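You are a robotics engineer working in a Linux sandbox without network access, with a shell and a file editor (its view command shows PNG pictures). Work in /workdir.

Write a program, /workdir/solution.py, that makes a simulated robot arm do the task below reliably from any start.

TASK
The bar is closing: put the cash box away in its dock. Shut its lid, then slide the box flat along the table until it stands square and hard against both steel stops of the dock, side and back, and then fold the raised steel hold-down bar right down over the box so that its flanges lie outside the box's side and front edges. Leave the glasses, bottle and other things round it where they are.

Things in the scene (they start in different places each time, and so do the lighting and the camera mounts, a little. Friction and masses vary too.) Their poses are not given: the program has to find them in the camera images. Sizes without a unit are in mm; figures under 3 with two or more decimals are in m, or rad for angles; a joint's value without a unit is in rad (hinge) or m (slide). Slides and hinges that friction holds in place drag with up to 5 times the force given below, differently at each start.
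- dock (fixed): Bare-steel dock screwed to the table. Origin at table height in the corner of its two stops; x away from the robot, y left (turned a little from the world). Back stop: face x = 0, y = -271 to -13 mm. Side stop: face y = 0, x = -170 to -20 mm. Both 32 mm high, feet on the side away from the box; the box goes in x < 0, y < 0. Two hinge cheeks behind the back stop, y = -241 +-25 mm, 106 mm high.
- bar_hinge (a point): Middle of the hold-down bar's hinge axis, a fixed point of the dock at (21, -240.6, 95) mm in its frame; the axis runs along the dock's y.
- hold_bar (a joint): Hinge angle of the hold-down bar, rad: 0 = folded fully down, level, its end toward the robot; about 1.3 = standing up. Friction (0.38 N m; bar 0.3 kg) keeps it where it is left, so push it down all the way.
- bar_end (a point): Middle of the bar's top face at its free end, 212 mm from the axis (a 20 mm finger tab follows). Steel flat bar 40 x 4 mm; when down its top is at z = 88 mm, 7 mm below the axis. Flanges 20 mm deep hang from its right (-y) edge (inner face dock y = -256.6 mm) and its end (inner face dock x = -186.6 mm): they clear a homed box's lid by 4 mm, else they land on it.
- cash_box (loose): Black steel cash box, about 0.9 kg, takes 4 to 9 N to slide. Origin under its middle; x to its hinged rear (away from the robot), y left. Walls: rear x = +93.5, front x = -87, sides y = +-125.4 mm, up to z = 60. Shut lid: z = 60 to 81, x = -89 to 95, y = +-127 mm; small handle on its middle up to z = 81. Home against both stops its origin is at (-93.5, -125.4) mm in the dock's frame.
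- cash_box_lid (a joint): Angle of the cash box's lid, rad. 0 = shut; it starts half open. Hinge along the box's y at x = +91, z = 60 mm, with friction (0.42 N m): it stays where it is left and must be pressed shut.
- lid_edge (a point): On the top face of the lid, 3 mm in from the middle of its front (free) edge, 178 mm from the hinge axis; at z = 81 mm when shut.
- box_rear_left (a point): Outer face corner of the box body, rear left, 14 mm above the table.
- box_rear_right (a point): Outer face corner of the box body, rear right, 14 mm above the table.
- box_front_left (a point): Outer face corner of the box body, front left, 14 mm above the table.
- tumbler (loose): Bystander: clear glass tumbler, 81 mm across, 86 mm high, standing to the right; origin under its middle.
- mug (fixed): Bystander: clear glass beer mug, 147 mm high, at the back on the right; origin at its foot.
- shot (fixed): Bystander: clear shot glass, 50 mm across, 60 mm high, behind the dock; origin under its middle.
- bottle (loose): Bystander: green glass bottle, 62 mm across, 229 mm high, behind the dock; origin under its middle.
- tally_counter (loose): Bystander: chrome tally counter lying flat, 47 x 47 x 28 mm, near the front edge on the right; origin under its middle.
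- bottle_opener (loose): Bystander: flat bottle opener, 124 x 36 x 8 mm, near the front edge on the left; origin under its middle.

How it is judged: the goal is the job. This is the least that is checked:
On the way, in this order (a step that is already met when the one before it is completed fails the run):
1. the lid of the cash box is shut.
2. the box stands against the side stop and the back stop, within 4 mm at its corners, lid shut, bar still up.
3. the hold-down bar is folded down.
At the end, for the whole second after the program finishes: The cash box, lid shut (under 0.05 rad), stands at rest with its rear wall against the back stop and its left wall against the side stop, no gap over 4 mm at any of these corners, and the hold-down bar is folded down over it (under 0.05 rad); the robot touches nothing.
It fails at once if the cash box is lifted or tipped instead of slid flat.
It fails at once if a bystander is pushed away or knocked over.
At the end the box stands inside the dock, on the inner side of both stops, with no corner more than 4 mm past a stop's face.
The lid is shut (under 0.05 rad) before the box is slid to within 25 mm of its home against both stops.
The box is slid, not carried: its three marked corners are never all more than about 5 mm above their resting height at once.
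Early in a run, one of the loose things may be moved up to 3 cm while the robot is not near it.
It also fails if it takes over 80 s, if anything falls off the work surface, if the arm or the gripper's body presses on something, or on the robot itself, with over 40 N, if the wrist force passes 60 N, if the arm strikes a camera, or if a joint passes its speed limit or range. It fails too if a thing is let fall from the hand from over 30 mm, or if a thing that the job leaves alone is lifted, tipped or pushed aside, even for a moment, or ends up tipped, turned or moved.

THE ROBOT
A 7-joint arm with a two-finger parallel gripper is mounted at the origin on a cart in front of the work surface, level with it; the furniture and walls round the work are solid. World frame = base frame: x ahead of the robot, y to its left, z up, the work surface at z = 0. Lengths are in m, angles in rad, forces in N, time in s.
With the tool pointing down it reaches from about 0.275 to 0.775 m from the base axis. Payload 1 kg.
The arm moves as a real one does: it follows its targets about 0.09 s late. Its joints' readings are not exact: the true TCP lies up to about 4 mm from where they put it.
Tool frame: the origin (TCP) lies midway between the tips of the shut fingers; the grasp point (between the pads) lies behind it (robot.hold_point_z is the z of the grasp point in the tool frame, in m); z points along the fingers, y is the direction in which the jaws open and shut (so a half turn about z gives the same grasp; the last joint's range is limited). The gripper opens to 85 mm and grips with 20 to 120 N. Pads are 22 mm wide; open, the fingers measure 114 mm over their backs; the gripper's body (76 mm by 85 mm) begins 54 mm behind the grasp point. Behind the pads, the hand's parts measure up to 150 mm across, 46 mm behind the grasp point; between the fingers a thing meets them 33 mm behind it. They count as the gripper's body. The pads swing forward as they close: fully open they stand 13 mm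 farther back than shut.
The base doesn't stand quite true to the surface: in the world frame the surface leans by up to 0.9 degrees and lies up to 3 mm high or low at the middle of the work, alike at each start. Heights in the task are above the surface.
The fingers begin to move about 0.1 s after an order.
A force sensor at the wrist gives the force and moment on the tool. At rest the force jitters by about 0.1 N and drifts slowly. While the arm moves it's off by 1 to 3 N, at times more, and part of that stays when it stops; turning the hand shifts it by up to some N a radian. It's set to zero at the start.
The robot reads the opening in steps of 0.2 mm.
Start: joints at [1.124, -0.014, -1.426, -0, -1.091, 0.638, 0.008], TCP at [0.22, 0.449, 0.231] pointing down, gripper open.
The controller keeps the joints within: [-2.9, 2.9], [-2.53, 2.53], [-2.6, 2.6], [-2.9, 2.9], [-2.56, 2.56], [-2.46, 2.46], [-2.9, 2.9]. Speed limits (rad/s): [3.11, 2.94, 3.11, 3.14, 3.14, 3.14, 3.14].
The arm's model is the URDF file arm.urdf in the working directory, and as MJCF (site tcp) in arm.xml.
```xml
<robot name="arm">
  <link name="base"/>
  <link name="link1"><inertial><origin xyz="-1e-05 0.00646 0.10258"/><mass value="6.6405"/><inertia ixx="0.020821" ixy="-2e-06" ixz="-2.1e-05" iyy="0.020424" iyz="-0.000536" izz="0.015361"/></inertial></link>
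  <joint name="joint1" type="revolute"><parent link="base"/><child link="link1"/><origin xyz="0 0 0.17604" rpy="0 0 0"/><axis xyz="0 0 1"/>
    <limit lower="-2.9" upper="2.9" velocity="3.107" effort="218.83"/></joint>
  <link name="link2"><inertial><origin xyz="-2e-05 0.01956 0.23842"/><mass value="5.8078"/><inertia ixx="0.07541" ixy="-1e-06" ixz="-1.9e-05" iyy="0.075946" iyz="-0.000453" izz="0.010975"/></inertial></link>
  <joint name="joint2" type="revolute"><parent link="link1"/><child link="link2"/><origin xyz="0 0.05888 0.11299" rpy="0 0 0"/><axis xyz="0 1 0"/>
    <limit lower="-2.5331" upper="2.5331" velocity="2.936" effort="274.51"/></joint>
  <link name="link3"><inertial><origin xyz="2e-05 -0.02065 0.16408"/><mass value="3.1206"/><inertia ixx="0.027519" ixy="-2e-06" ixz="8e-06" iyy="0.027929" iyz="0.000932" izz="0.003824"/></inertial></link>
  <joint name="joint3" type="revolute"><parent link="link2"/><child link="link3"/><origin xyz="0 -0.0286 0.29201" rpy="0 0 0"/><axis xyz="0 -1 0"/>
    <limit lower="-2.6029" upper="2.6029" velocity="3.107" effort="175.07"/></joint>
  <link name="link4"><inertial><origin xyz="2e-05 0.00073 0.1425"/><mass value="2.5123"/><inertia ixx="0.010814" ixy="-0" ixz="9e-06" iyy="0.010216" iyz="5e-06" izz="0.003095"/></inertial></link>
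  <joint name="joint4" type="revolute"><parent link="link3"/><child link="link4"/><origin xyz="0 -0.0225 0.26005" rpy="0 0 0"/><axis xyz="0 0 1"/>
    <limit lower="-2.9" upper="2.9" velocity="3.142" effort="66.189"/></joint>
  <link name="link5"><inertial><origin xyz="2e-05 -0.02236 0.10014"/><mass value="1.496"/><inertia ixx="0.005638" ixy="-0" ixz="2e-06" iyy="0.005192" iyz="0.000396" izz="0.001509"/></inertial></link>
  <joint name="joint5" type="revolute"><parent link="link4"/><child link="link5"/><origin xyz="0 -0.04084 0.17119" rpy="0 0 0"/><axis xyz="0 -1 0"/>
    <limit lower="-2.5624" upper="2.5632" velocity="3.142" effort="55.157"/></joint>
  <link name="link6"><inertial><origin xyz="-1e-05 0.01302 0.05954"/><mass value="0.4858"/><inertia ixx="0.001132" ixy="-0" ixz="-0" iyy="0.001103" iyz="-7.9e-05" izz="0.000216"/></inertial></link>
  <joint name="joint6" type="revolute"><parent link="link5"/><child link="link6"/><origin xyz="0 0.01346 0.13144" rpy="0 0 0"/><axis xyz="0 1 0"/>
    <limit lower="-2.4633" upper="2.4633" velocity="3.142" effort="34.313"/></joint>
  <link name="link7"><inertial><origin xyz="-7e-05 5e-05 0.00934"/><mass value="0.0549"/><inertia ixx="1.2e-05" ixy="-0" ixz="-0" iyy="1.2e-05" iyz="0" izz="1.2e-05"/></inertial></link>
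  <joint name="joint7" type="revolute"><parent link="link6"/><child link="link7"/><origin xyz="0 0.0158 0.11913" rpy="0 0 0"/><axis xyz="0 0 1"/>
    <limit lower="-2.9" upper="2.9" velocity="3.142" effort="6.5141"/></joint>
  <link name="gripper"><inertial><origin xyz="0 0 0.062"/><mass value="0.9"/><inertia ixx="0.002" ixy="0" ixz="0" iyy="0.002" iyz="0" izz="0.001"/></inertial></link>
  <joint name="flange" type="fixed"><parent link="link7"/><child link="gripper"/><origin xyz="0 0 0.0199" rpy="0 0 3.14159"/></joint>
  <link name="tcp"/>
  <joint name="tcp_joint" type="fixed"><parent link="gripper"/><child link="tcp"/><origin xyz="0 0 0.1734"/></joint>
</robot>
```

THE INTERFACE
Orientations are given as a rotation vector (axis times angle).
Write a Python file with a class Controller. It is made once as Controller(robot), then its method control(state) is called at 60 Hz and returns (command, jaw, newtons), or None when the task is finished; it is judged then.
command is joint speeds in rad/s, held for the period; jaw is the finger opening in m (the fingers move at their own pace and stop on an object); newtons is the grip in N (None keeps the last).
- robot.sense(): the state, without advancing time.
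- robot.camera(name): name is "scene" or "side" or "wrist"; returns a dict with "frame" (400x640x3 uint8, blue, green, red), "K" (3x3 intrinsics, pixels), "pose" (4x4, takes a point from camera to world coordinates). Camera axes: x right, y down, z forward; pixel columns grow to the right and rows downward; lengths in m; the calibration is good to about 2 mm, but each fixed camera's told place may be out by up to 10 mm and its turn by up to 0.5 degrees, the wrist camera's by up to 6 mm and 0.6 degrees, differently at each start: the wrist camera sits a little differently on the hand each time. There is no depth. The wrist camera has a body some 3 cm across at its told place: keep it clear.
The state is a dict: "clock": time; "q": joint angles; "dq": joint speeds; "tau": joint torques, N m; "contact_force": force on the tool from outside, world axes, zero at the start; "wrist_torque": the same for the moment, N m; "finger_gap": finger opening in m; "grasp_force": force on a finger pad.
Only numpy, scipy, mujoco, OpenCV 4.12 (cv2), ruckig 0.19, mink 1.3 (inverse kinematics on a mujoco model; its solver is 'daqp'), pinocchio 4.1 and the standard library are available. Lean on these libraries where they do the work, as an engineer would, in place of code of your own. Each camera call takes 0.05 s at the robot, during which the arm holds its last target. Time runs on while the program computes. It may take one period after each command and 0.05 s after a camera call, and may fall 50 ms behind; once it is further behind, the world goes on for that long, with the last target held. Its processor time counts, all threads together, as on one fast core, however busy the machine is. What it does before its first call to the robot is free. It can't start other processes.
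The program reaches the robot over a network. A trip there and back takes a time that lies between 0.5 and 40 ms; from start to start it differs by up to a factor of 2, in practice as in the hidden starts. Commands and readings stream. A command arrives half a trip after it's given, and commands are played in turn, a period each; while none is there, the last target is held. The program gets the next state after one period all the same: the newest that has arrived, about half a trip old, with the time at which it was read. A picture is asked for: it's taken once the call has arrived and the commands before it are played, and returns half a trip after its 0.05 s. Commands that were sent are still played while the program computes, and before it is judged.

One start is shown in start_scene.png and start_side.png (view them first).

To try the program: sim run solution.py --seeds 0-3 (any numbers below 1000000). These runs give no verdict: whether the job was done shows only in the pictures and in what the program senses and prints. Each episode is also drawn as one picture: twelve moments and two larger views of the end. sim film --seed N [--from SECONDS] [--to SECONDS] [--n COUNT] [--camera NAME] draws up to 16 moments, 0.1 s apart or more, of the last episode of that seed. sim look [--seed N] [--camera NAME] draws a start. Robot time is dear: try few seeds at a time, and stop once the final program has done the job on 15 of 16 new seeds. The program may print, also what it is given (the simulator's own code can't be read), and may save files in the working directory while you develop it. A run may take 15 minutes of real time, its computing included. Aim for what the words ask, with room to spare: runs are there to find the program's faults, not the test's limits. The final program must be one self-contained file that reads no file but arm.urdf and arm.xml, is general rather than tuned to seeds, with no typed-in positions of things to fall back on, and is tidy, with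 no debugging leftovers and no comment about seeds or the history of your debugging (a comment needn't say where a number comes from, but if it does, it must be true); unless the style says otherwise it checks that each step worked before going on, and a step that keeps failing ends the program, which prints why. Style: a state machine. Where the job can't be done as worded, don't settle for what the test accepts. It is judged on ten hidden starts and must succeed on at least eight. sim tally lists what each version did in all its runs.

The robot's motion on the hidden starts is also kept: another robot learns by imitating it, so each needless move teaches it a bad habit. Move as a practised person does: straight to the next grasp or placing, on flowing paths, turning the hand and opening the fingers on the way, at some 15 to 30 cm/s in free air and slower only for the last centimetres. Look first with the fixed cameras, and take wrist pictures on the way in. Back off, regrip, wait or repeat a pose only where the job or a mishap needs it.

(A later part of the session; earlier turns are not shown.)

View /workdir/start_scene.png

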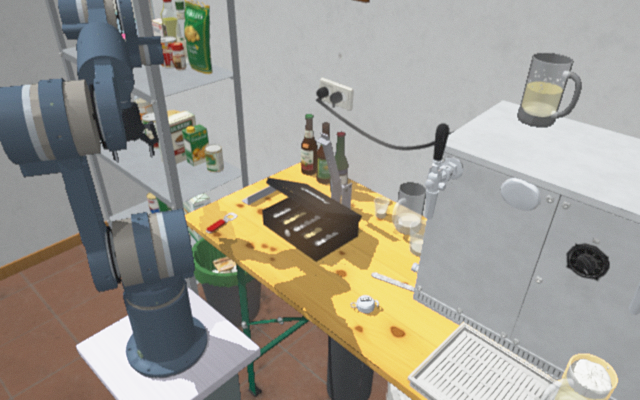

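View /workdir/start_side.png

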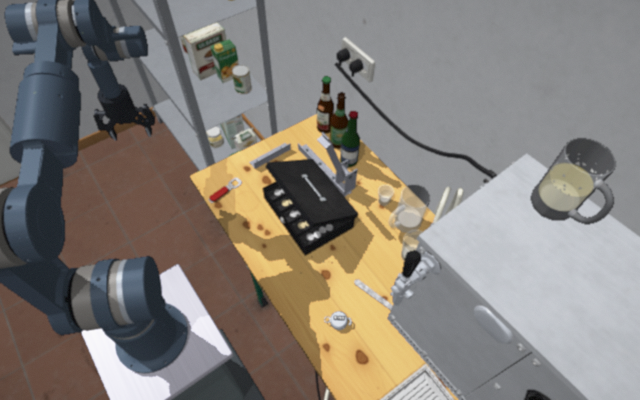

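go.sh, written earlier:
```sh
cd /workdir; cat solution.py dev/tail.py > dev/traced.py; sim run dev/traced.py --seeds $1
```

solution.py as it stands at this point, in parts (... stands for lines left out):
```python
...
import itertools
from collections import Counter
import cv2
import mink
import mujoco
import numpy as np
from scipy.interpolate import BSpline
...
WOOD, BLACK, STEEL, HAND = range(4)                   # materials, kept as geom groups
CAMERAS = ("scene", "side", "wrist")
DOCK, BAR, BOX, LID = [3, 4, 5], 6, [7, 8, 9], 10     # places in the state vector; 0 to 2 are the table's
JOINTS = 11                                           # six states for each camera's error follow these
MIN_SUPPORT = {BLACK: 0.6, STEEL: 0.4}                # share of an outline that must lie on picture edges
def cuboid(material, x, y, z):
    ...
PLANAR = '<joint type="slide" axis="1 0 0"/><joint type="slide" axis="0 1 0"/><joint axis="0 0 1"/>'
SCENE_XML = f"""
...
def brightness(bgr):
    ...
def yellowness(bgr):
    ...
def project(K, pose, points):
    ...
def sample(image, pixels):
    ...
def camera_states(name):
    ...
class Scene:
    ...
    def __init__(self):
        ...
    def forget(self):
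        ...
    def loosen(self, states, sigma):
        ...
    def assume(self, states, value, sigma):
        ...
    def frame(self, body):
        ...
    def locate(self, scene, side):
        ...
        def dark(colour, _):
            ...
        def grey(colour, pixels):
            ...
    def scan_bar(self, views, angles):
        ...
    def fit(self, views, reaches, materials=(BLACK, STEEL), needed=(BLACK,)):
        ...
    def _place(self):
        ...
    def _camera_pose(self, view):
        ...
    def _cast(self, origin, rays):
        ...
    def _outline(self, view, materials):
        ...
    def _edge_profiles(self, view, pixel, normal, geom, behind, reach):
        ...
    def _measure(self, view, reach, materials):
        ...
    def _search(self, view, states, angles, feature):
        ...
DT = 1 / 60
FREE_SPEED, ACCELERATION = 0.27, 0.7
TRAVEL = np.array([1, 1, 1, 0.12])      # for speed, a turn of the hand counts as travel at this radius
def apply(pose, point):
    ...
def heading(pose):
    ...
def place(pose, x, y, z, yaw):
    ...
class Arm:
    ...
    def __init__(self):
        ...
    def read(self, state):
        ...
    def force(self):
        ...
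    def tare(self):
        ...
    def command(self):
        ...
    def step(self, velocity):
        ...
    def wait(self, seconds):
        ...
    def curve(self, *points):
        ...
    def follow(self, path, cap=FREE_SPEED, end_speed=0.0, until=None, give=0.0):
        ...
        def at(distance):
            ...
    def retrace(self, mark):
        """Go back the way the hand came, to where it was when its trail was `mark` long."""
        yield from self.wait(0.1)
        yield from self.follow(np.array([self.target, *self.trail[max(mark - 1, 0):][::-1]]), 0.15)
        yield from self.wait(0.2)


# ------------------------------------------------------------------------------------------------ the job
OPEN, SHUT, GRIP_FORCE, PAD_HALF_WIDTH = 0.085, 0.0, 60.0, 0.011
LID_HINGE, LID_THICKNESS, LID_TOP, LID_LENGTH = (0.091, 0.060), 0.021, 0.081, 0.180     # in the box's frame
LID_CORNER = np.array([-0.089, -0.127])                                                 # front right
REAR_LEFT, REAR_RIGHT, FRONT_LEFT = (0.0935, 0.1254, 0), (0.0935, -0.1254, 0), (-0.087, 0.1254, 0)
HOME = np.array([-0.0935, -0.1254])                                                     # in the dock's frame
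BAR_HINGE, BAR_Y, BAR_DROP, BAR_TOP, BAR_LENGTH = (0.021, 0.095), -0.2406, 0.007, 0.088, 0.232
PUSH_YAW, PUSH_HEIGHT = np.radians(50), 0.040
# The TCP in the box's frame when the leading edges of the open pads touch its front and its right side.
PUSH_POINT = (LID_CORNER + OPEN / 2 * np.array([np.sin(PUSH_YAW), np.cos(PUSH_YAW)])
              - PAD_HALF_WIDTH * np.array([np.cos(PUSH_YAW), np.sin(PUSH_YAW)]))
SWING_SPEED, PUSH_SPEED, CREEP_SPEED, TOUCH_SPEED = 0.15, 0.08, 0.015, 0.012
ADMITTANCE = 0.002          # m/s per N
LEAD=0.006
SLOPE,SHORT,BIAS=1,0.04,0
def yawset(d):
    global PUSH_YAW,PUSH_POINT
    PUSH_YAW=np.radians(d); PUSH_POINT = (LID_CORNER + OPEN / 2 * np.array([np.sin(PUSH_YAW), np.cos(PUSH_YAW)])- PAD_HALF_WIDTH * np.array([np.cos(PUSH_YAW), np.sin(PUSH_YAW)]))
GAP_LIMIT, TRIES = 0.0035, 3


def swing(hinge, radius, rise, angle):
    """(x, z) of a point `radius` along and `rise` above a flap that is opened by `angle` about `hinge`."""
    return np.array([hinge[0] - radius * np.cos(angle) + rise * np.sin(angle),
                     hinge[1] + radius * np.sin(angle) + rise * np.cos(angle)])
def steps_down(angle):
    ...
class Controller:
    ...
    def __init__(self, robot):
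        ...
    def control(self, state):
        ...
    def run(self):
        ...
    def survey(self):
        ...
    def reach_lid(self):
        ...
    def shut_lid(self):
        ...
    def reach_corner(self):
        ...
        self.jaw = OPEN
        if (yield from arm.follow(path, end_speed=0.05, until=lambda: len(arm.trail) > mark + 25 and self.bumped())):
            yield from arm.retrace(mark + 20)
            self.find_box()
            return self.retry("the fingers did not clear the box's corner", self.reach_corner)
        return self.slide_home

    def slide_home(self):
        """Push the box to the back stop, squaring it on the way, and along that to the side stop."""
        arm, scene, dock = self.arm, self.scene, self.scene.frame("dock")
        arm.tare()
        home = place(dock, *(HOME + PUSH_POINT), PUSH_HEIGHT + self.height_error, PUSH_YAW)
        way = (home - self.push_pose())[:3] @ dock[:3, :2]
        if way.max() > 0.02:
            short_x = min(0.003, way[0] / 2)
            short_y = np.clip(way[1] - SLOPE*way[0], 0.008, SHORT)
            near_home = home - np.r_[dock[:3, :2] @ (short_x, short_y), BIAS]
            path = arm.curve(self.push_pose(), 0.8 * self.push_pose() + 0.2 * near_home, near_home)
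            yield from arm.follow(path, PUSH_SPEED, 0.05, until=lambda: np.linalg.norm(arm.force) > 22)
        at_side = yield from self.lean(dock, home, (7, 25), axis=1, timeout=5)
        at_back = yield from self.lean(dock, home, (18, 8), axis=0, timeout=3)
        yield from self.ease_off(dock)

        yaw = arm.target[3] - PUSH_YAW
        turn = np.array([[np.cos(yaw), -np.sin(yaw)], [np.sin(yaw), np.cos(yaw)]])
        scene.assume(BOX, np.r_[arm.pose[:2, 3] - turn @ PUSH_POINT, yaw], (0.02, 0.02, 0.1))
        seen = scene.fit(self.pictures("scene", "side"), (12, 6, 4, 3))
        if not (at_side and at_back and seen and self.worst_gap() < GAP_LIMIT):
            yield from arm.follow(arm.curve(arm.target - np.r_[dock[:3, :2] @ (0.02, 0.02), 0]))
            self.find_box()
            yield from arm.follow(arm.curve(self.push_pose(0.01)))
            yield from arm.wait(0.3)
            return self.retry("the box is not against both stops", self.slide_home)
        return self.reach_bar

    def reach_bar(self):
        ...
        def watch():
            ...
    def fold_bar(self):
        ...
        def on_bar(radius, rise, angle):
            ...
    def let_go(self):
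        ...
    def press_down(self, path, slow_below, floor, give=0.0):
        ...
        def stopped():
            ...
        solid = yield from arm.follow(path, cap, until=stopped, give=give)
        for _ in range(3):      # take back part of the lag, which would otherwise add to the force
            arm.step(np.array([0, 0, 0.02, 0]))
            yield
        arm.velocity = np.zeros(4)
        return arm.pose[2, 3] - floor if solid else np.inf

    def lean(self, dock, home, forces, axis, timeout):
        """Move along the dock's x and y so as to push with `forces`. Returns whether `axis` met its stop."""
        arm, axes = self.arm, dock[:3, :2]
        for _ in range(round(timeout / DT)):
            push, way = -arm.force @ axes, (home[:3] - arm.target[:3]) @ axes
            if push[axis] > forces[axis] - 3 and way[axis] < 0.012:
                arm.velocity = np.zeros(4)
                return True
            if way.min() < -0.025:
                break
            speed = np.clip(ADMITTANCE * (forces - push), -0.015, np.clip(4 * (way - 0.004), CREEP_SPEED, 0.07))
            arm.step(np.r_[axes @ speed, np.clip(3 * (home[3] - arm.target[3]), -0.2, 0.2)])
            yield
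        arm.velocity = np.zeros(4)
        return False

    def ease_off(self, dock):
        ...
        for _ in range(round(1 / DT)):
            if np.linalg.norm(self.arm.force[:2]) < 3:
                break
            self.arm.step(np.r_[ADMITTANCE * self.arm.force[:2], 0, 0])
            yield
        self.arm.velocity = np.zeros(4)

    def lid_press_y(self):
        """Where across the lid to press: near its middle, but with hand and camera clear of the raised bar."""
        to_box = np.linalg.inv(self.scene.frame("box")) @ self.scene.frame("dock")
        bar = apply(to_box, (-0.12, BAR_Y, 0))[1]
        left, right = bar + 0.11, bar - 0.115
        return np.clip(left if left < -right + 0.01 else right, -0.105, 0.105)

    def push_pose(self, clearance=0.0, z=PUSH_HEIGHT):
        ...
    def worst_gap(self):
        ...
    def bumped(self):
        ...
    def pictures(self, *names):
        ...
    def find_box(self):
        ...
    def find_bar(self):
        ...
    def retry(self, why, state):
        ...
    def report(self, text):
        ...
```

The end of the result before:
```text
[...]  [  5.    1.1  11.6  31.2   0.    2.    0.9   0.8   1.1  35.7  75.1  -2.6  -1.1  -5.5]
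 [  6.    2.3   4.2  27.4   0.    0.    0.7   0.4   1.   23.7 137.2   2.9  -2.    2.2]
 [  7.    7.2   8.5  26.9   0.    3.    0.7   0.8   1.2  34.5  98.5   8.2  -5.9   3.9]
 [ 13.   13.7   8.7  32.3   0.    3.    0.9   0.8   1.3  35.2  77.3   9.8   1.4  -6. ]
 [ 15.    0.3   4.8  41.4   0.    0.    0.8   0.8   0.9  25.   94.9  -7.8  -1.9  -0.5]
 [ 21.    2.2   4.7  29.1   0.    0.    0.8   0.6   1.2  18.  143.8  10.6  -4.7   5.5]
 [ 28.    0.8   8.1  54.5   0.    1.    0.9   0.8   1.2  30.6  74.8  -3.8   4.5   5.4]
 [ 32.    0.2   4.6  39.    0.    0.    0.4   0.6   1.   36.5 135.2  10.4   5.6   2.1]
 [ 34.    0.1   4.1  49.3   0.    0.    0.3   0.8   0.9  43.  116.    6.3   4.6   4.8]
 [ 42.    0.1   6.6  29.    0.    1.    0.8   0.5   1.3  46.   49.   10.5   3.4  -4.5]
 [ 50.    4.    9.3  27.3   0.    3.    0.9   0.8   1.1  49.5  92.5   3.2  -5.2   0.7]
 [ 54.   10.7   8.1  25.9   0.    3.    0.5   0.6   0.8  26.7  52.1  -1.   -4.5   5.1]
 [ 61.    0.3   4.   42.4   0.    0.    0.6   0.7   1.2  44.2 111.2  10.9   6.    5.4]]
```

```bash
cd /workdir; export OMP_NUM_THREADS=1 OPENBLAS_NUM_THREADS=1
python - <<'E'
s=open('solution.py').read()
def rep(a,b):
    global s
    assert s.count(a)==1,(a,s.count(a)); s=s.replace(a,b)
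rep("short_x = min(0.003, way[0] / 2)","short_x = min(SX, way[0] / 2)")
rep('''        at_side = yield from self.lean(dock, home, (7, 25), axis=1, timeout=5)
        at_back = yield from self.lean(dock, home, (18, 8), axis=0, timeout=3)
''','''        yield from self.lean(dock, home, FA, 0, VA)
        for _ in range(TRIES):
            at_side = yield from self.lean(dock, home, FB, 1, PUSH_SPEED)
            before = arm.pose[:3, 3]
            at_back = yield from self.lean(dock, home, FC, 0, CREEP_SPEED)
            if np.linalg.norm(arm.pose[:3, 3] - before) < 0.002:
                break
''')
rep("def lean(self, dock, home, forces, axis, timeout):","def lean(self, dock, home, forces, axis, top_speed):")
rep("range(round(timeout / DT))","range(round(5 / DT))")
rep("np.clip(4 * (way - 0.004), CREEP_SPEED, 0.07))","np.clip(4 * (way - 0.004), (VX, CREEP_SPEED), (VX, top_speed)))")
rep("SLOPE,SHORT,BIAS=1,0.04,0","SLOPE,SHORT,BIAS,SX,FA,FB,FC,VA,VX=1,0.055,0,0.008,(15,25),(8,25),(22,4),0.025,0.02")
open('solution.py','w').write(s)
E
for o in "a=0" "a=yawset(40)" "a=yawset(32)" "a=yawset(40);BIAS=.03" "a=yawset(40);LEAD=.009" "a=yawset(40);SHORT=.08" "a=yawset(40);FA=(20,25)" "a=yawset(40);FB=(6,27)"; do echo "$o"; python dev/push.py 200 "$o" | head -1; done; python dev/push.py 200 "a=yawset(40)"
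```

```text
a=0
gap>1.5: 9 gap>4: 5 retries 18 time med/max 5.349999999999986 13.90000000000027 peak 50.953802032775485 tilt deg 8.537736462515939e-07
a=yawset(40)
gap>1.5: 8 gap>4: 6 retries 16 time med/max 5.35833333333332 17.316666666666965 peak 50.16323924180425 tilt deg 8.537736462515939e-07
a=yawset(32)
gap>1.5: 7 gap>4: 6 retries 13 time med/max 5.524999999999986 15.216666666667003 peak 58.266321198287194 tilt deg 8.537736462515939e-07
a=yawset(40);BIAS=.03
gap>1.5: 9 gap>4: 5 retries 17 time med/max 5.33333333333332 17.06666666666698 peak 56.80383078853532 tilt deg 8.537736462515939e-07
a=yawset(40);LEAD=.009
gap>1.5: 10 gap>4: 8 retries 16 time med/max 5.433333333333319 15.63333333333369 peak 58.53741495560732 tilt deg 8.537736462515939e-07
a=yawset(40);SHORT=.08
gap>1.5: 8 gap>4: 4 retries 17 time med/max 5.924999999999985 20.233333333333466 peak 51.686629809584495 tilt deg 8.537736462515939e-07
a=yawset(40);FA=(20,25)
gap>1.5: 9 gap>4: 8 retries 10 time med/max 5.408333333333319 16.266666666667025 peak 50.16323924180425 tilt deg 8.537736462515939e-07
a=yawset(40);FB=(6,27)
gap>1.5: 0 gap>4: 0 retries 3 time med/max 5.241666666666653 12.96666666666689 peak 51.363283169498224 tilt deg 8.537736462515939e-07
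gap>1.5: 8 gap>4: 6 retries 16 time med/max 5.35833333333332 17.316666666666965 peak 50.16323924180425 tilt deg 8.537736462515939e-07
seed gap t peak tilt retries mt ms mp gapx gapy yaw errx erry
[[  4.    0.1  13.7  37.8   0.    1.    1.    0.6   1.4  31.6 127.7  -2.7   3.6  -3.9]
 [  5.    1.6  10.9  29.2   0.    1.    0.9   0.8   1.1  35.7  75.1  -2.6  -1.1  -5.5]
 [ 13.   11.4  10.3  31.6   0.    3.    0.9   0.8   1.3  35.2  77.3   9.8   1.4  -6. ]
 [ 28.    6.8  12.3  50.2   0.    3.    0.9   0.8   1.2  30.6  74.8  -3.8   4.5   5.4]
 [ 34.    0.1   4.6  42.3   0.    0.    0.3   0.8   0.9  43.  116.    6.3   4.6   4.8]
 [ 41.    9.5  10.6  29.9   0.    3.    1.    0.7   0.8  46.5 150.7  -3.3   0.1   1.2]
 [ 88.    0.1   5.4  42.8   0.    0.    0.4   0.7   1.2  43.8 132.9  -8.3  -3.9  -2.2]
 [ 98.    0.2   8.3  30.7   0.    1.    1.    0.8   0.8  35.8  78.2  -3.3  -2.6  -5.5]
 [105.    0.4   6.2  28.6   0.    1.    0.7   0.9   0.8  62.4  87.5  -6.5   0.5   1.3]
 [108.    0.1   5.9  41.2   0.    0.    0.9   0.6   0.8  18.   97.3  -9.3   4.7  -0.7]
 [115.    0.1   5.7  39.6   0.    0.    0.8   0.6   1.1  46.4  70.1  -8.4   1.5  -1.1]
 [118.    6.2  10.3  32.9   0.    3.    1.    0.9   0.9  34.3 120.4 -10.2   2.1   5.1]
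 [119.    0.1  17.3  42.9   0.    2.    1.    0.7   1.3  32.9 141.9 -10.5   0.8  -5.8]
 [132.    0.    5.3  41.1   0.    0.    0.4   0.8   1.2  18.5 142.3   2.4   5.3   5.6]]
```

```bash
cd /workdir; export OMP_NUM_THREADS=1 OPENBLAS_NUM_THREADS=1
sed -i 's/(15,25),(8,25),(22,4)/(15,25),(6,27),(22,4)/; s/np.radians(50), 0.040/np.radians(42), 0.040/' solution.py
python dev/push.py 1 34 | head -36;  python dev/push.py 1 88 | head -45
```

```text
0.1 [-3.3 -3.2  0. ] [ 42.3 115.3] 0.063 [ 35.2 125.3]
0.2 [0. 0. 0.] [ 38.3 111.3] 0.061 [ 31.4 120. ]
0.3 [-4.3 -4.2  0. ] [ 33.5 106.6] 0.058 [ 27.1 113.3]
0.4 [-1.8 -3.7  0. ] [ 29.5 102.6] 0.055 [ 23.7 106.1]
0.5 [-1.3 -2.5  0. ] [25.5 95.7] 0.047 [20.5 98.7]
0.6 [-1.3 -2.5  0. ] [21.9 88.7] 0.040 [17.7 91.3]
0.7 [-1.2 -2.5  0. ] [18.4 81.7] 0.033 [14.9 83.8]
0.8 [-1.3 -2.5  0. ] [14.9 74.7] 0.026 [12.1 76.3]
0.9 [-1.3 -2.6  0. ] [11.4 67.7] 0.019 [ 9.4 68.9]
1.0 [-1.2 -2.5  0. ] [ 7.9 60.7] 0.012 [ 6.7 61.4]
1.1 [-1.2 -2.3  0. ] [ 4.4 53.8] 0.004 [ 3.9 54. ]
1.2 [-1.4 -2.1  0. ] [ 1.7 48.9] 0.001 [ 1.6 48.9]
1.3 [-7.  -8.7  0. ] [-0.  46.4] -0.000 [-0.  46.3]
1.4 [ -9.3 -14.1   0. ] [ 0.  45.4] -0.000 [-0.  45.4]
1.5 [-21.8 -22.1   0. ] [-0.  43.6] -0.000 [-0.  43.6]
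1.6 [-27.3 -25.5   0. ] [-0.  40.8] -0.000 [-0.1 40.7]
1.7 [-1.3 -3.6  0. ] [ 0.  37.6] -0.000 [-0.  37.6]
1.8 [-12.5 -18.    0. ] [ 0. 34.] -0.000 [-0. 34.]
1.9 [-1.7 -3.8  0. ] [ 0.  30.2] 0.000 [-0.  30.2]
2.0 [-2.1 -4.2  0. ] [ 0.  26.1] -0.000 [-0.1 26.1]
2.1 [-2.5 -6.9  0. ] [ 0.  22.1] -0.000 [-0.1 22.1]
2.2 [-2.  -3.9  0. ] [ 0.  19.1] 0.000 [-0.1 19.1]
2.3 [-2.2 -4.   0. ] [ 0.  15.6] 0.000 [-0.1 15.6]
2.4 [-2.7 -5.3  0. ] [ 0.  11.6] -0.000 [-0.1 11.6]
2.5 [-2.9 -7.2  0. ] [0. 8.] -0.000 [-0.1  8.1]
2.6 [-7.9 -7.8  0. ] [-0.   6.4] 0.000 [-0.2  6.5]
2.7 [-2.1  0.6  0. ] [-0.   6.3] 0.000 [-0.1  6.4]
2.8 [0. 0. 0.] [0.  6.3] 0.000 [0.1 7.1]
2.9 [0. 0. 0.] [0.  6.3] 0.000 [ 2.9 10.7]
3.0 [0. 0. 0.] [0.  6.3] 0.000 [ 9.9 18.1]
3.1 [0. 0. 0.] [0.  6.3] 0.000 [16.6 24.5]
3.2 [0. 0. 0.] [0.  6.3] 0.000 [19.2 26.6]
3.3 [0. 0. 0.] [0.  6.3] 0.000 [17.2 24.6]
3.4 [0. 0. 0.] [0.  6.3] 0.000 [10.2 18.9]
3.5 [0. 0. 0.] [0.  6.3] 0.000 [ 2.9 13.6]
3.6 [-4.  -0.6  0. ] [0.  6.3] 0.000 [-0.1 11.8]
0.1 [0. 0. 0.] [ 43.8 132.9] -0.083 [ 61.4 137.5]
0.2 [0. 0. 0.] [ 43.8 132.9] -0.083 [ 56.7 132.6]
0.3 [-2.9 -2.9  0. ] [ 43.3 132.5] -0.084 [ 51.6 126.7]
0.4 [-2.  -4.2  0. ] [ 39.7 126.7] -0.085 [ 47.9 120.6]
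0.5 [-1.7 -4.2  0. ] [ 36.4 119.2] -0.079 [ 44.  113.6]
0.6 [-1.7 -4.1  0. ] [ 33.3 111.6] -0.073 [ 40.5 106.5]
0.7 [-1.7 -4.1  0. ] [ 30.1 104. ] -0.069 [37.  99.4]
0.8 [-1.6 -4.   0. ] [27.  96.4] -0.064 [33.5 92.2]
0.9 [-1.7 -4.2  0. ] [24.  88.7] -0.059 [30.  85.1]
1.0 [-1.7 -4.2  0. ] [20.9 81.1] -0.054 [26.6 78. ]
1.1 [-1.6 -4.2  0. ] [17.9 73.5] -0.049 [23.1 70.8]
1.2 [-1.6 -4.1  0. ] [14.9 65.8] -0.044 [19.6 63.7]
1.3 [-1.7 -3.6  0. ] [12.3 59.6] -0.039 [16.6 57.8]
1.4 [-2.  -3.9  0. ] [10.8 56.3] -0.034 [14.4 54.8]
1.5 [-2.  -3.8  0. ] [ 9.4 53.6] -0.029 [12.4 52.3]
1.6 [-2.  -3.9  0. ] [ 8. 51.] -0.024 [10.4 49.8]
1.7 [-2.  -3.8  0. ] [ 6.6 48.3] -0.019 [ 8.4 47.3]
1.8 [-2.2 -3.7  0. ] [ 5.1 45.7] -0.015 [ 6.4 44.8]
1.9 [-2.6 -3.6  0. ] [ 3.4 43. ] -0.013 [ 4.5 42.3]
2.0 [-10.8 -13.2   0. ] [ 1.5 40.5] -0.012 [ 2.6 39.8]
2.1 [-3.5 -4.   0. ] [ 1.  38.6] -0.008 [ 1.6 38.2]
2.2 [-13.5 -15.9   0. ] [ 0.4 36.2] -0.003 [ 0.5 36.1]
2.3 [-21.3 -19.7   0. ] [-0.  34.2] -0.000 [-0.2 34.3]
2.4 [-4.6 -6.7  0. ] [ 0.  32.5] -0.000 [-0.2 32.5]
2.5 [-26.2 -25.2   0. ] [-0.  29.5] -0.000 [-0.1 29.6]
2.6 [-13.3 -19.2   0. ] [ 0.  26.5] -0.000 [-0.1 26.5]
2.7 [-11.1 -16.4   0. ] [ 0.  23.6] -0.000 [-0.  23.6]
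2.8 [-2.5 -4.5  0. ] [ 0.1 20.7] -0.001 [ 0.1 20.6]
2.9 [-12.  -16.8   0. ] [ 0.1 17.5] -0.001 [ 0.2 17.4]
3.0 [-10.3 -14.4   0. ] [ 0.1 14.5] -0.001 [ 0.2 14.4]
3.1 [ -7.9 -12.8   0. ] [ 0.1 12.3] -0.001 [ 0.2 12.2]
3.2 [ -7.8 -11.6   0. ] [ 0.2 10.6] -0.001 [ 0.4 10.4]
3.3 [-2.1 -5.2  0. ] [0.2 8.9] -0.002 [0.4 8.7]
3.4 [-2.4 -5.1  0. ] [0.2 7.4] -0.001 [0.3 7.2]
3.5 [ -8.7 -12.1   0. ] [0.1 5.9] -0.001 [0.2 5.7]
3.6 [ -8.2 -12.    0. ] [0.  4.5] -0.000 [0.1 4.4]
3.7 [ -8.6 -12.5   0. ] [0. 3.] -0.000 [0.1 2.9]
3.8 [-2.4 -4.7  0. ] [0.  1.5] -0.000 [0.1 1.4]
3.9 [ -8.2 -12.1   0. ] [0. 0.] -0.000 [ 0.1 -0.1]
4.0 [ -5.7 -20.1   0. ] [ 0. -0.] -0.000 [ 0.1 -0.2]
4.1 [ -6.2 -26.9   0. ] [ 0. -0.] -0.000 [ 0.1 -0.2]
4.2 [ -9.6 -25.5   0. ] [ 0. -0.] -0.000 [ 0.1 -0.2]
4.3 [-15.7 -18.6   0. ] [-0. -0.] 0.000 [ 0.  -0.2]
4.4 [-21.  -11.2   0. ] [-0. -0.] 0.000 [ 0.  -0.2]
4.5 [-18.2  -2.6   0. ] [-0. -0.] 0.000 [ 0.  -0.2]
```

```bash
cd /workdir; export OMP_NUM_THREADS=1 OPENBLAS_NUM_THREADS=1
python - <<'E'
import re
s=open('solution.py').read()
def rep(a,b):
    global s
    assert s.count(a)==1,(a,s.count(a)); s=s.replace(a,b)
a=s.index("LEAD=0.006"); b=s.index("GAP_LIMIT, TRIES"); s=s[:a]+s[b:]
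rep("(LEAD, 0)","(0.006, 0)")
a=s.index("    def slide_home(self):"); b=s.index("        yaw = arm.target[3] - PUSH_YAW")
s=s[:a]+'''    def slide_home(self):
        """Push the box to the back stop and along that to the side stop.

        The run along the back stop squares the box, which could otherwise wedge askew between the two stops.
        """
        arm, scene, dock = self.arm, self.scene, self.scene.frame("dock")
        arm.tare()
        home = place(dock, *(HOME + PUSH_POINT), PUSH_HEIGHT + self.height_error, PUSH_YAW)
        way = (home - self.push_pose())[:3] @ dock[:3, :2]
        if way.min() > 0 and way.max() > 0.02:
            short = min(0.007, way[0] / 2), np.clip(way[1] - way[0], 0.008, 0.055)
            near_back = home - np.r_[dock[:3, :2] @ short, 0]
            path = arm.curve(self.push_pose(), 0.8 * self.push_pose() + 0.2 * near_back, near_back)
            yield from arm.follow(path, PUSH_SPEED, 0.04, until=lambda: np.linalg.norm(arm.force) > 20)
        yield from self.lean(dock, home, forces=(14, 27), axis=0, side_speed=0.03)
        for _ in range(TRIES):
            at_side = yield from self.lean(dock, home, forces=(6, 27), axis=1, side_speed=PUSH_SPEED)
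            before = arm.pose[:3, 3]
            at_back = yield from self.lean(dock, home, forces=(21, 4), axis=0, side_speed=CREEP_SPEED)
            if np.linalg.norm(arm.pose[:3, 3] - before) < 0.002:
                break
        yield from self.ease_off()

'''+s[b:]
a=s.index("    def lean(self"); b=s.index("    def lid_press_y")
s=s[:a]+'''    def lean(self, dock, home, forces, axis, side_speed):
        """Move along the dock's x and y so as to push with `forces`. Returns whether `axis` met its stop."""
        arm, axes, firm = self.arm, dock[:3, :2], 0
        for _ in range(round(5 / DT)):
            push, way = -arm.force @ axes, (home[:3] - arm.target[:3]) @ axes
            firm = firm + 1 if push[axis] > forces[axis] - 5 and way[axis] < 0.012 else 0
            if firm == 3 or way.min() < -0.025:
                break
            free = np.clip(4 * (way - 0.004), CREEP_SPEED, (0.04, side_speed))
            speed = np.clip(ADMITTANCE * (forces - push), -CREEP_SPEED, free)
            arm.step(np.r_[axes @ speed, np.clip(3 * (home[3] - arm.target[3]), -0.2, 0.2)])
            yield
        return firm == 3

    def ease_off(self):
        """Let the push die away along its own line, so that the pads don't drag the box back out."""
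        arm = self.arm
        for _ in range(round(0.6 / DT)):
            if np.linalg.norm(arm.force[:2]) < 3:
                break
            arm.step(np.r_[ADMITTANCE * arm.force[:2], 0, 0])
            yield
        arm.velocity = np.zeros(4)

'''+s[b:]
rep("0.15, 0.08, 0.015, 0.012","0.15, 0.09, 0.018, 0.012")
rep("left, right = bar + 0.11, bar - 0.115\n        return np.clip(left if left < -right + 0.01 else right","left, right = bar + 0.115, bar - 0.105\n        return np.clip(left if left < -right else right")
open('solution.py','w').write(s)
E
python dev/push.py 300 | head -8; python dev/clear.py 120; bash dev/go.sh 0,1,3,10
```

```text
gap>1.5: 10 gap>4: 2 retries 14 time med/max 4.866666666666655 12.583333333333538 peak 56.7551036124312 tilt deg 8.537736462515939e-07
seed gap t peak tilt retries mt ms mp gapx gapy yaw errx erry
[[  4.    0.2  12.6  40.7   0.    1.    1.    0.6   1.4  31.6 127.7  -2.7   3.6  -3.9]
 [  5.    0.9  11.5  29.7   0.    2.    0.9   0.8   1.1  35.7  75.1  -2.6  -1.1  -5.5]
 [ 12.    0.    4.   42.4   0.    0.    0.5   0.9   0.8  19.2  76.9  -5.9  -4.6   4.8]
 [ 13.    2.4   9.8  31.    0.    2.    0.9   0.8   1.3  35.2  77.3   9.8   1.4  -6. ]
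 [ 19.    0.    4.5  38.1   0.    0.    0.6   0.8   0.9  31.2  99.5   4.8   3.4   0.5]
 [ 28.    2.8   8.6  56.4   0.    1.    0.9   0.8   1.2  30.6  74.8  -3.8   4.5   5.4]
('reach_lid', 'knuck', 'bar') (0.0333, 103, (0.015, 0.174, 1.3, 0.762, 0.07))
('shut_lid', 'palm', 'bar') (0.0373, 83, (0.015, 0.112, 1.2, 0.605, 0.102))
('shut_lid', 'knuck', 'bar') (0.0152, 75, (0.017, 0.12, 1.2, 0.681, -0.085))
('shut_lid', 'fing', 'bar') (0.0439, 75, (0.017, 0.12, 1.2, 0.681, -0.085))
('shut_lid', 'cam', 'bar') (0.0247, 83, (0.015, 0.112, 1.2, 0.605, 0.102))
('first lid contact from edge',) (np.float64(0.0181), 8)
('reach_corner', 'palm', 'bar') (0.0418, 99, (0.015, 0.106, 1.2, 0.798, -0.013))
('reach_corner', 'knuck', 'bar') (0.0405, 99, (0.015, 0.106, 1.2, 0.798, -0.013))
('reach_corner', 'cam', 'bar') (0.0169, 99, (0.015, 0.106, 1.2, 0.798, -0.013))
('reach_corner', 'pa', 'lid') (0.0213, 10, (0.046, 0.109, 1.2, 0.776, 0.046))
('reach_corner', 'pb', 'lid') (0.0153, 47, (0.049, 0.102, 1.43, 0.499, 0.098))
('slide_home', 'palm', 'bar') (0.0463, 42, (0.041, 0.071, 1.2, 0.673, 0.048))
('slide_home', 'cam', 'bar') (0.0205, 83, (0.015, 0.112, 1.2, 0.605, 0.102))
('slide_home', 'wrist', 'bar') (0.0377, 6, (0.035, 0.153, 1.2, 0.494, -0.036))
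('slide_home', 'motor', 'bar') (0.0476, 75, (0.017, 0.12, 1.2, 0.681, -0.085))
('reach_bar', 'knuck', 'bar') (0.0495, 6, (0.035, 0.153, 1.2, 0.494, -0.036))
('reach_bar', 'tip', 'bar') (0.0293, 1, (0.059, 0.158, 1.43, 0.503, 0.051))
('reach_bar', 'cam', 'bar') (0.0189, 2, (0.038, 0.073, 1.2, 0.673, 0.038))
('reach_bar', 'wrist', 'bar') (0.0413, 6, (0.035, 0.153, 1.2, 0.494, -0.036))
('fold_bar', 'tip', 'bar') (0.0208, 6, (0.035, 0.153, 1.2, 0.494, -0.036))
('fold_bar', 'fing', 'bar') (0.0237, 4, (0.036, 0.116, 1.43, 0.569, 0.095))
('vmax',) (np.float64(1.2257111530874631), 16.43333333333368)
seed 0: ran (17.07 s, 0.07 s of it while the program computed)
  peaks (forces smoothed over 0.04 s; joint_speed as a share of its limit): {'wrist_N': 28.57, 'joint_speed': 0.32}
  printed:
            fit scsi True 31ms [0.98 0.79] dock [ 0.7    0.299 -0.081  1.409] box [ 0.557  0.11  -0.035  0.617] gap [33.2 74.9] 0.046
            fit wr True 14ms [1.   0.95] dock [ 0.694  0.288 -0.078  1.409] box [ 0.552  0.097 -0.029  0.617] gap [33.4 75.7] 0.049
            4.2 press height 3.0 mm [-3.1 -2.6 17. ]
            fit scwr True 16ms [0.97 0.63] dock [ 0.694  0.287 -0.079  1.408] box [ 0.552  0.097 -0.033 -0.   ] gap [32.3 75.8] 0.046
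            7.1 lean True [-0.8 37.3] [-10.5  -5.2   5.8]
            8.7 lean True [-0.6 -1.6] [ -7.2 -23.4   3.4]
            9.0 lean True [-0.7 -1.1] [-19.4  -8.6  11.5]
            fit scsi True 19ms [0.92 0.74] dock [ 0.694  0.288 -0.078  1.407] box [ 0.591  0.171 -0.082 -0.   ] gap [-0.3 -1. ] -0.004
            15.0 press height -0.1 mm [-4.4 -3.7 18.3]
            fit scsi True 19ms [0.96 0.92] dock [ 0.694  0.288 -0.078  0.012] box [ 0.591  0.171 -0.082 -0.   ] gap [-0.1 -0.9] -0.005
     15.7 s  done: bar at 0.012 rad, box within 1.3 mm of its stops
            log data/run_1799224003635968490.pkl
seed 1: ran (17.24 s, 0.05 s of it while the program computed)
  peaks (forces smoothed over 0.04 s; joint_speed as a share of its limit): {'wrist_N': 29.09, 'joint_speed': 0.32}
  printed:
            fit scsi True 26ms [0.95 0.8 ] dock [0.708 0.354 0.076 1.23 ] box [0.591 0.088 0.052 0.615] gap [ 44. 131.] -0.024
            fit wr True 15ms [1.   0.94] dock [0.691 0.343 0.072 1.242] box [0.575 0.079 0.058 0.614] gap [ 41.6 129.4] -0.014
            4.8 press height 4.1 mm [-3.6  0.3 18.4]
            fit scwr True 19ms [0.99 0.91] dock [0.691 0.343 0.073 1.238] box [0.574 0.079 0.06  0.   ] gap [ 42.2 129.5] -0.013
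            7.8 lean True [-0.4 37.7] [-9.7 -7.9  5.6]
            9.2 lean True [-0.3  2.7] [ -7.3 -24.7   4.5]
            9.4 lean True [-0.4  3.1] [-17.3 -15.3  10.4]
            fit scsi True 19ms [0.92 0.59] dock [0.691 0.343 0.073 1.238] box [ 0.606  0.21   0.074 -0.   ] gap [1.2 1.1] 0.001
            15.2 press height -0.5 mm [-2.3 -2.7 15.9]
            fit scsi True 29ms [0.95 0.83] dock [ 0.691  0.343  0.072 -0.009] box [ 0.606  0.21   0.073 -0.   ] gap [1.3 0.6] 0.000
     15.8 s  done: bar at -0.009 rad, box within 1.3 mm of its stops
            log data/run_1799224003508432345.pkl
seed 3: ran (17.47 s, 0.08 s of it while the program computed)
  peaks (forces smoothed over 0.04 s; joint_speed as a share of its limit): {'wrist_N': 28.34, 'joint_speed': 0.31}
  printed:
            fit scsi True 23ms [0.95 0.77] dock [0.698 0.3   0.007 1.253] box [ 0.562  0.042 -0.055  0.673] gap [ 44.3 131.4] -0.063
            fit wr True 15ms [1.   0.86] dock [0.688 0.288 0.006 1.259] box [ 0.551  0.032 -0.054  0.673] gap [ 44.7 128.9] -0.061
            5.0 press height 3.5 mm [-2.8  1.9 17.8]
            fit scwr True 15ms [0.99 0.92] dock [0.687 0.288 0.007 1.253] box [ 0.551  0.032 -0.051  0.   ] gap [ 43.9 129.2] -0.057
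            7.8 lean True [ 2.5 42.2] [-10.6  -7.7   5.5]
            9.3 lean True [2.7 2.3] [ -6.5 -24.3   0.9]
            9.7 lean True [2.7 2.8] [-18.7  -8.4  10.7]
            fit scsi True 19ms [0.93 0.53] dock [0.687 0.288 0.006 1.255] box [ 0.594  0.161  0.009 -0.   ] gap [0.3 1.6] 0.003
            15.4 press height -0.2 mm [-5.3 -2.4 18.2]
            fit scsi True 19ms [0.95 0.84] dock [ 0.688  0.288  0.007 -0.005] box [ 0.594  0.161  0.009 -0.   ] gap [0.6 1.4] 0.002
     16.1 s  done: bar at -0.005 rad, box within 1.6 mm of its stops
            log data/run_1799224004100223674.pkl
seed 10: ran (17.73 s, 0.13 s of it while the program computed)
  peaks (forces smoothed over 0.04 s; joint_speed as a share of its limit): {'wrist_N': 28.03, 'joint_speed': 0.33}
  printed:
            fit scsi True 31ms [0.95 0.8 ] dock [ 0.711  0.304 -0.056  1.399] box [0.562 0.024 0.012 0.582] gap [ 39.4 162.4] 0.068
            fit wr True 19ms [1.   0.34] dock [ 0.699  0.298 -0.054  1.402] box [0.551 0.007 0.014 0.582] gap [ 38.9 173.6] 0.068
            4.5 press height 5.4 mm [-3.7  1.4 18.6]
            fit scwr True 19ms [1.   0.87] dock [ 0.7    0.288 -0.061  1.4  ] box [0.55  0.008 0.016 0.   ] gap [ 39.2 163.6] 0.077
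            8.1 lean True [-1.4 36.4] [-10.5  -6.5   6.9]
            9.3 lean True [-1.2  4.8] [ -8.2 -23.5   5.7]
            9.6 lean True [-1.3  5.4] [-18.9  -8.4  12.1]
            fit scsi True 15ms [0.92 0.74] dock [ 0.701  0.288 -0.061  1.398] box [ 0.598  0.167 -0.055 -0.   ] gap [1.9 1.7] 0.006
            15.7 press height -0.7 mm [-4.8 -3.6 18.2]
            fit scsi True 19ms [0.96 0.82] dock [ 0.701  0.288 -0.061 -0.009] box [ 0.598  0.167 -0.055 -0.   ] gap [2.2 1.7] 0.006
     16.3 s  done: bar at -0.009 rad, box within 2.9 mm of its stops
            log data/run_1799224003523619639.pkl
seed 0 drawn, picture: /workdir/pics/film_24_0.png
seed 1 drawn, picture: /workdir/pics/film_24_1.png
seed 3 drawn, picture: /workdir/pics/film_24_3.png
seed 10 drawn, picture: /workdir/pics/film_24_10.png
4 run
```

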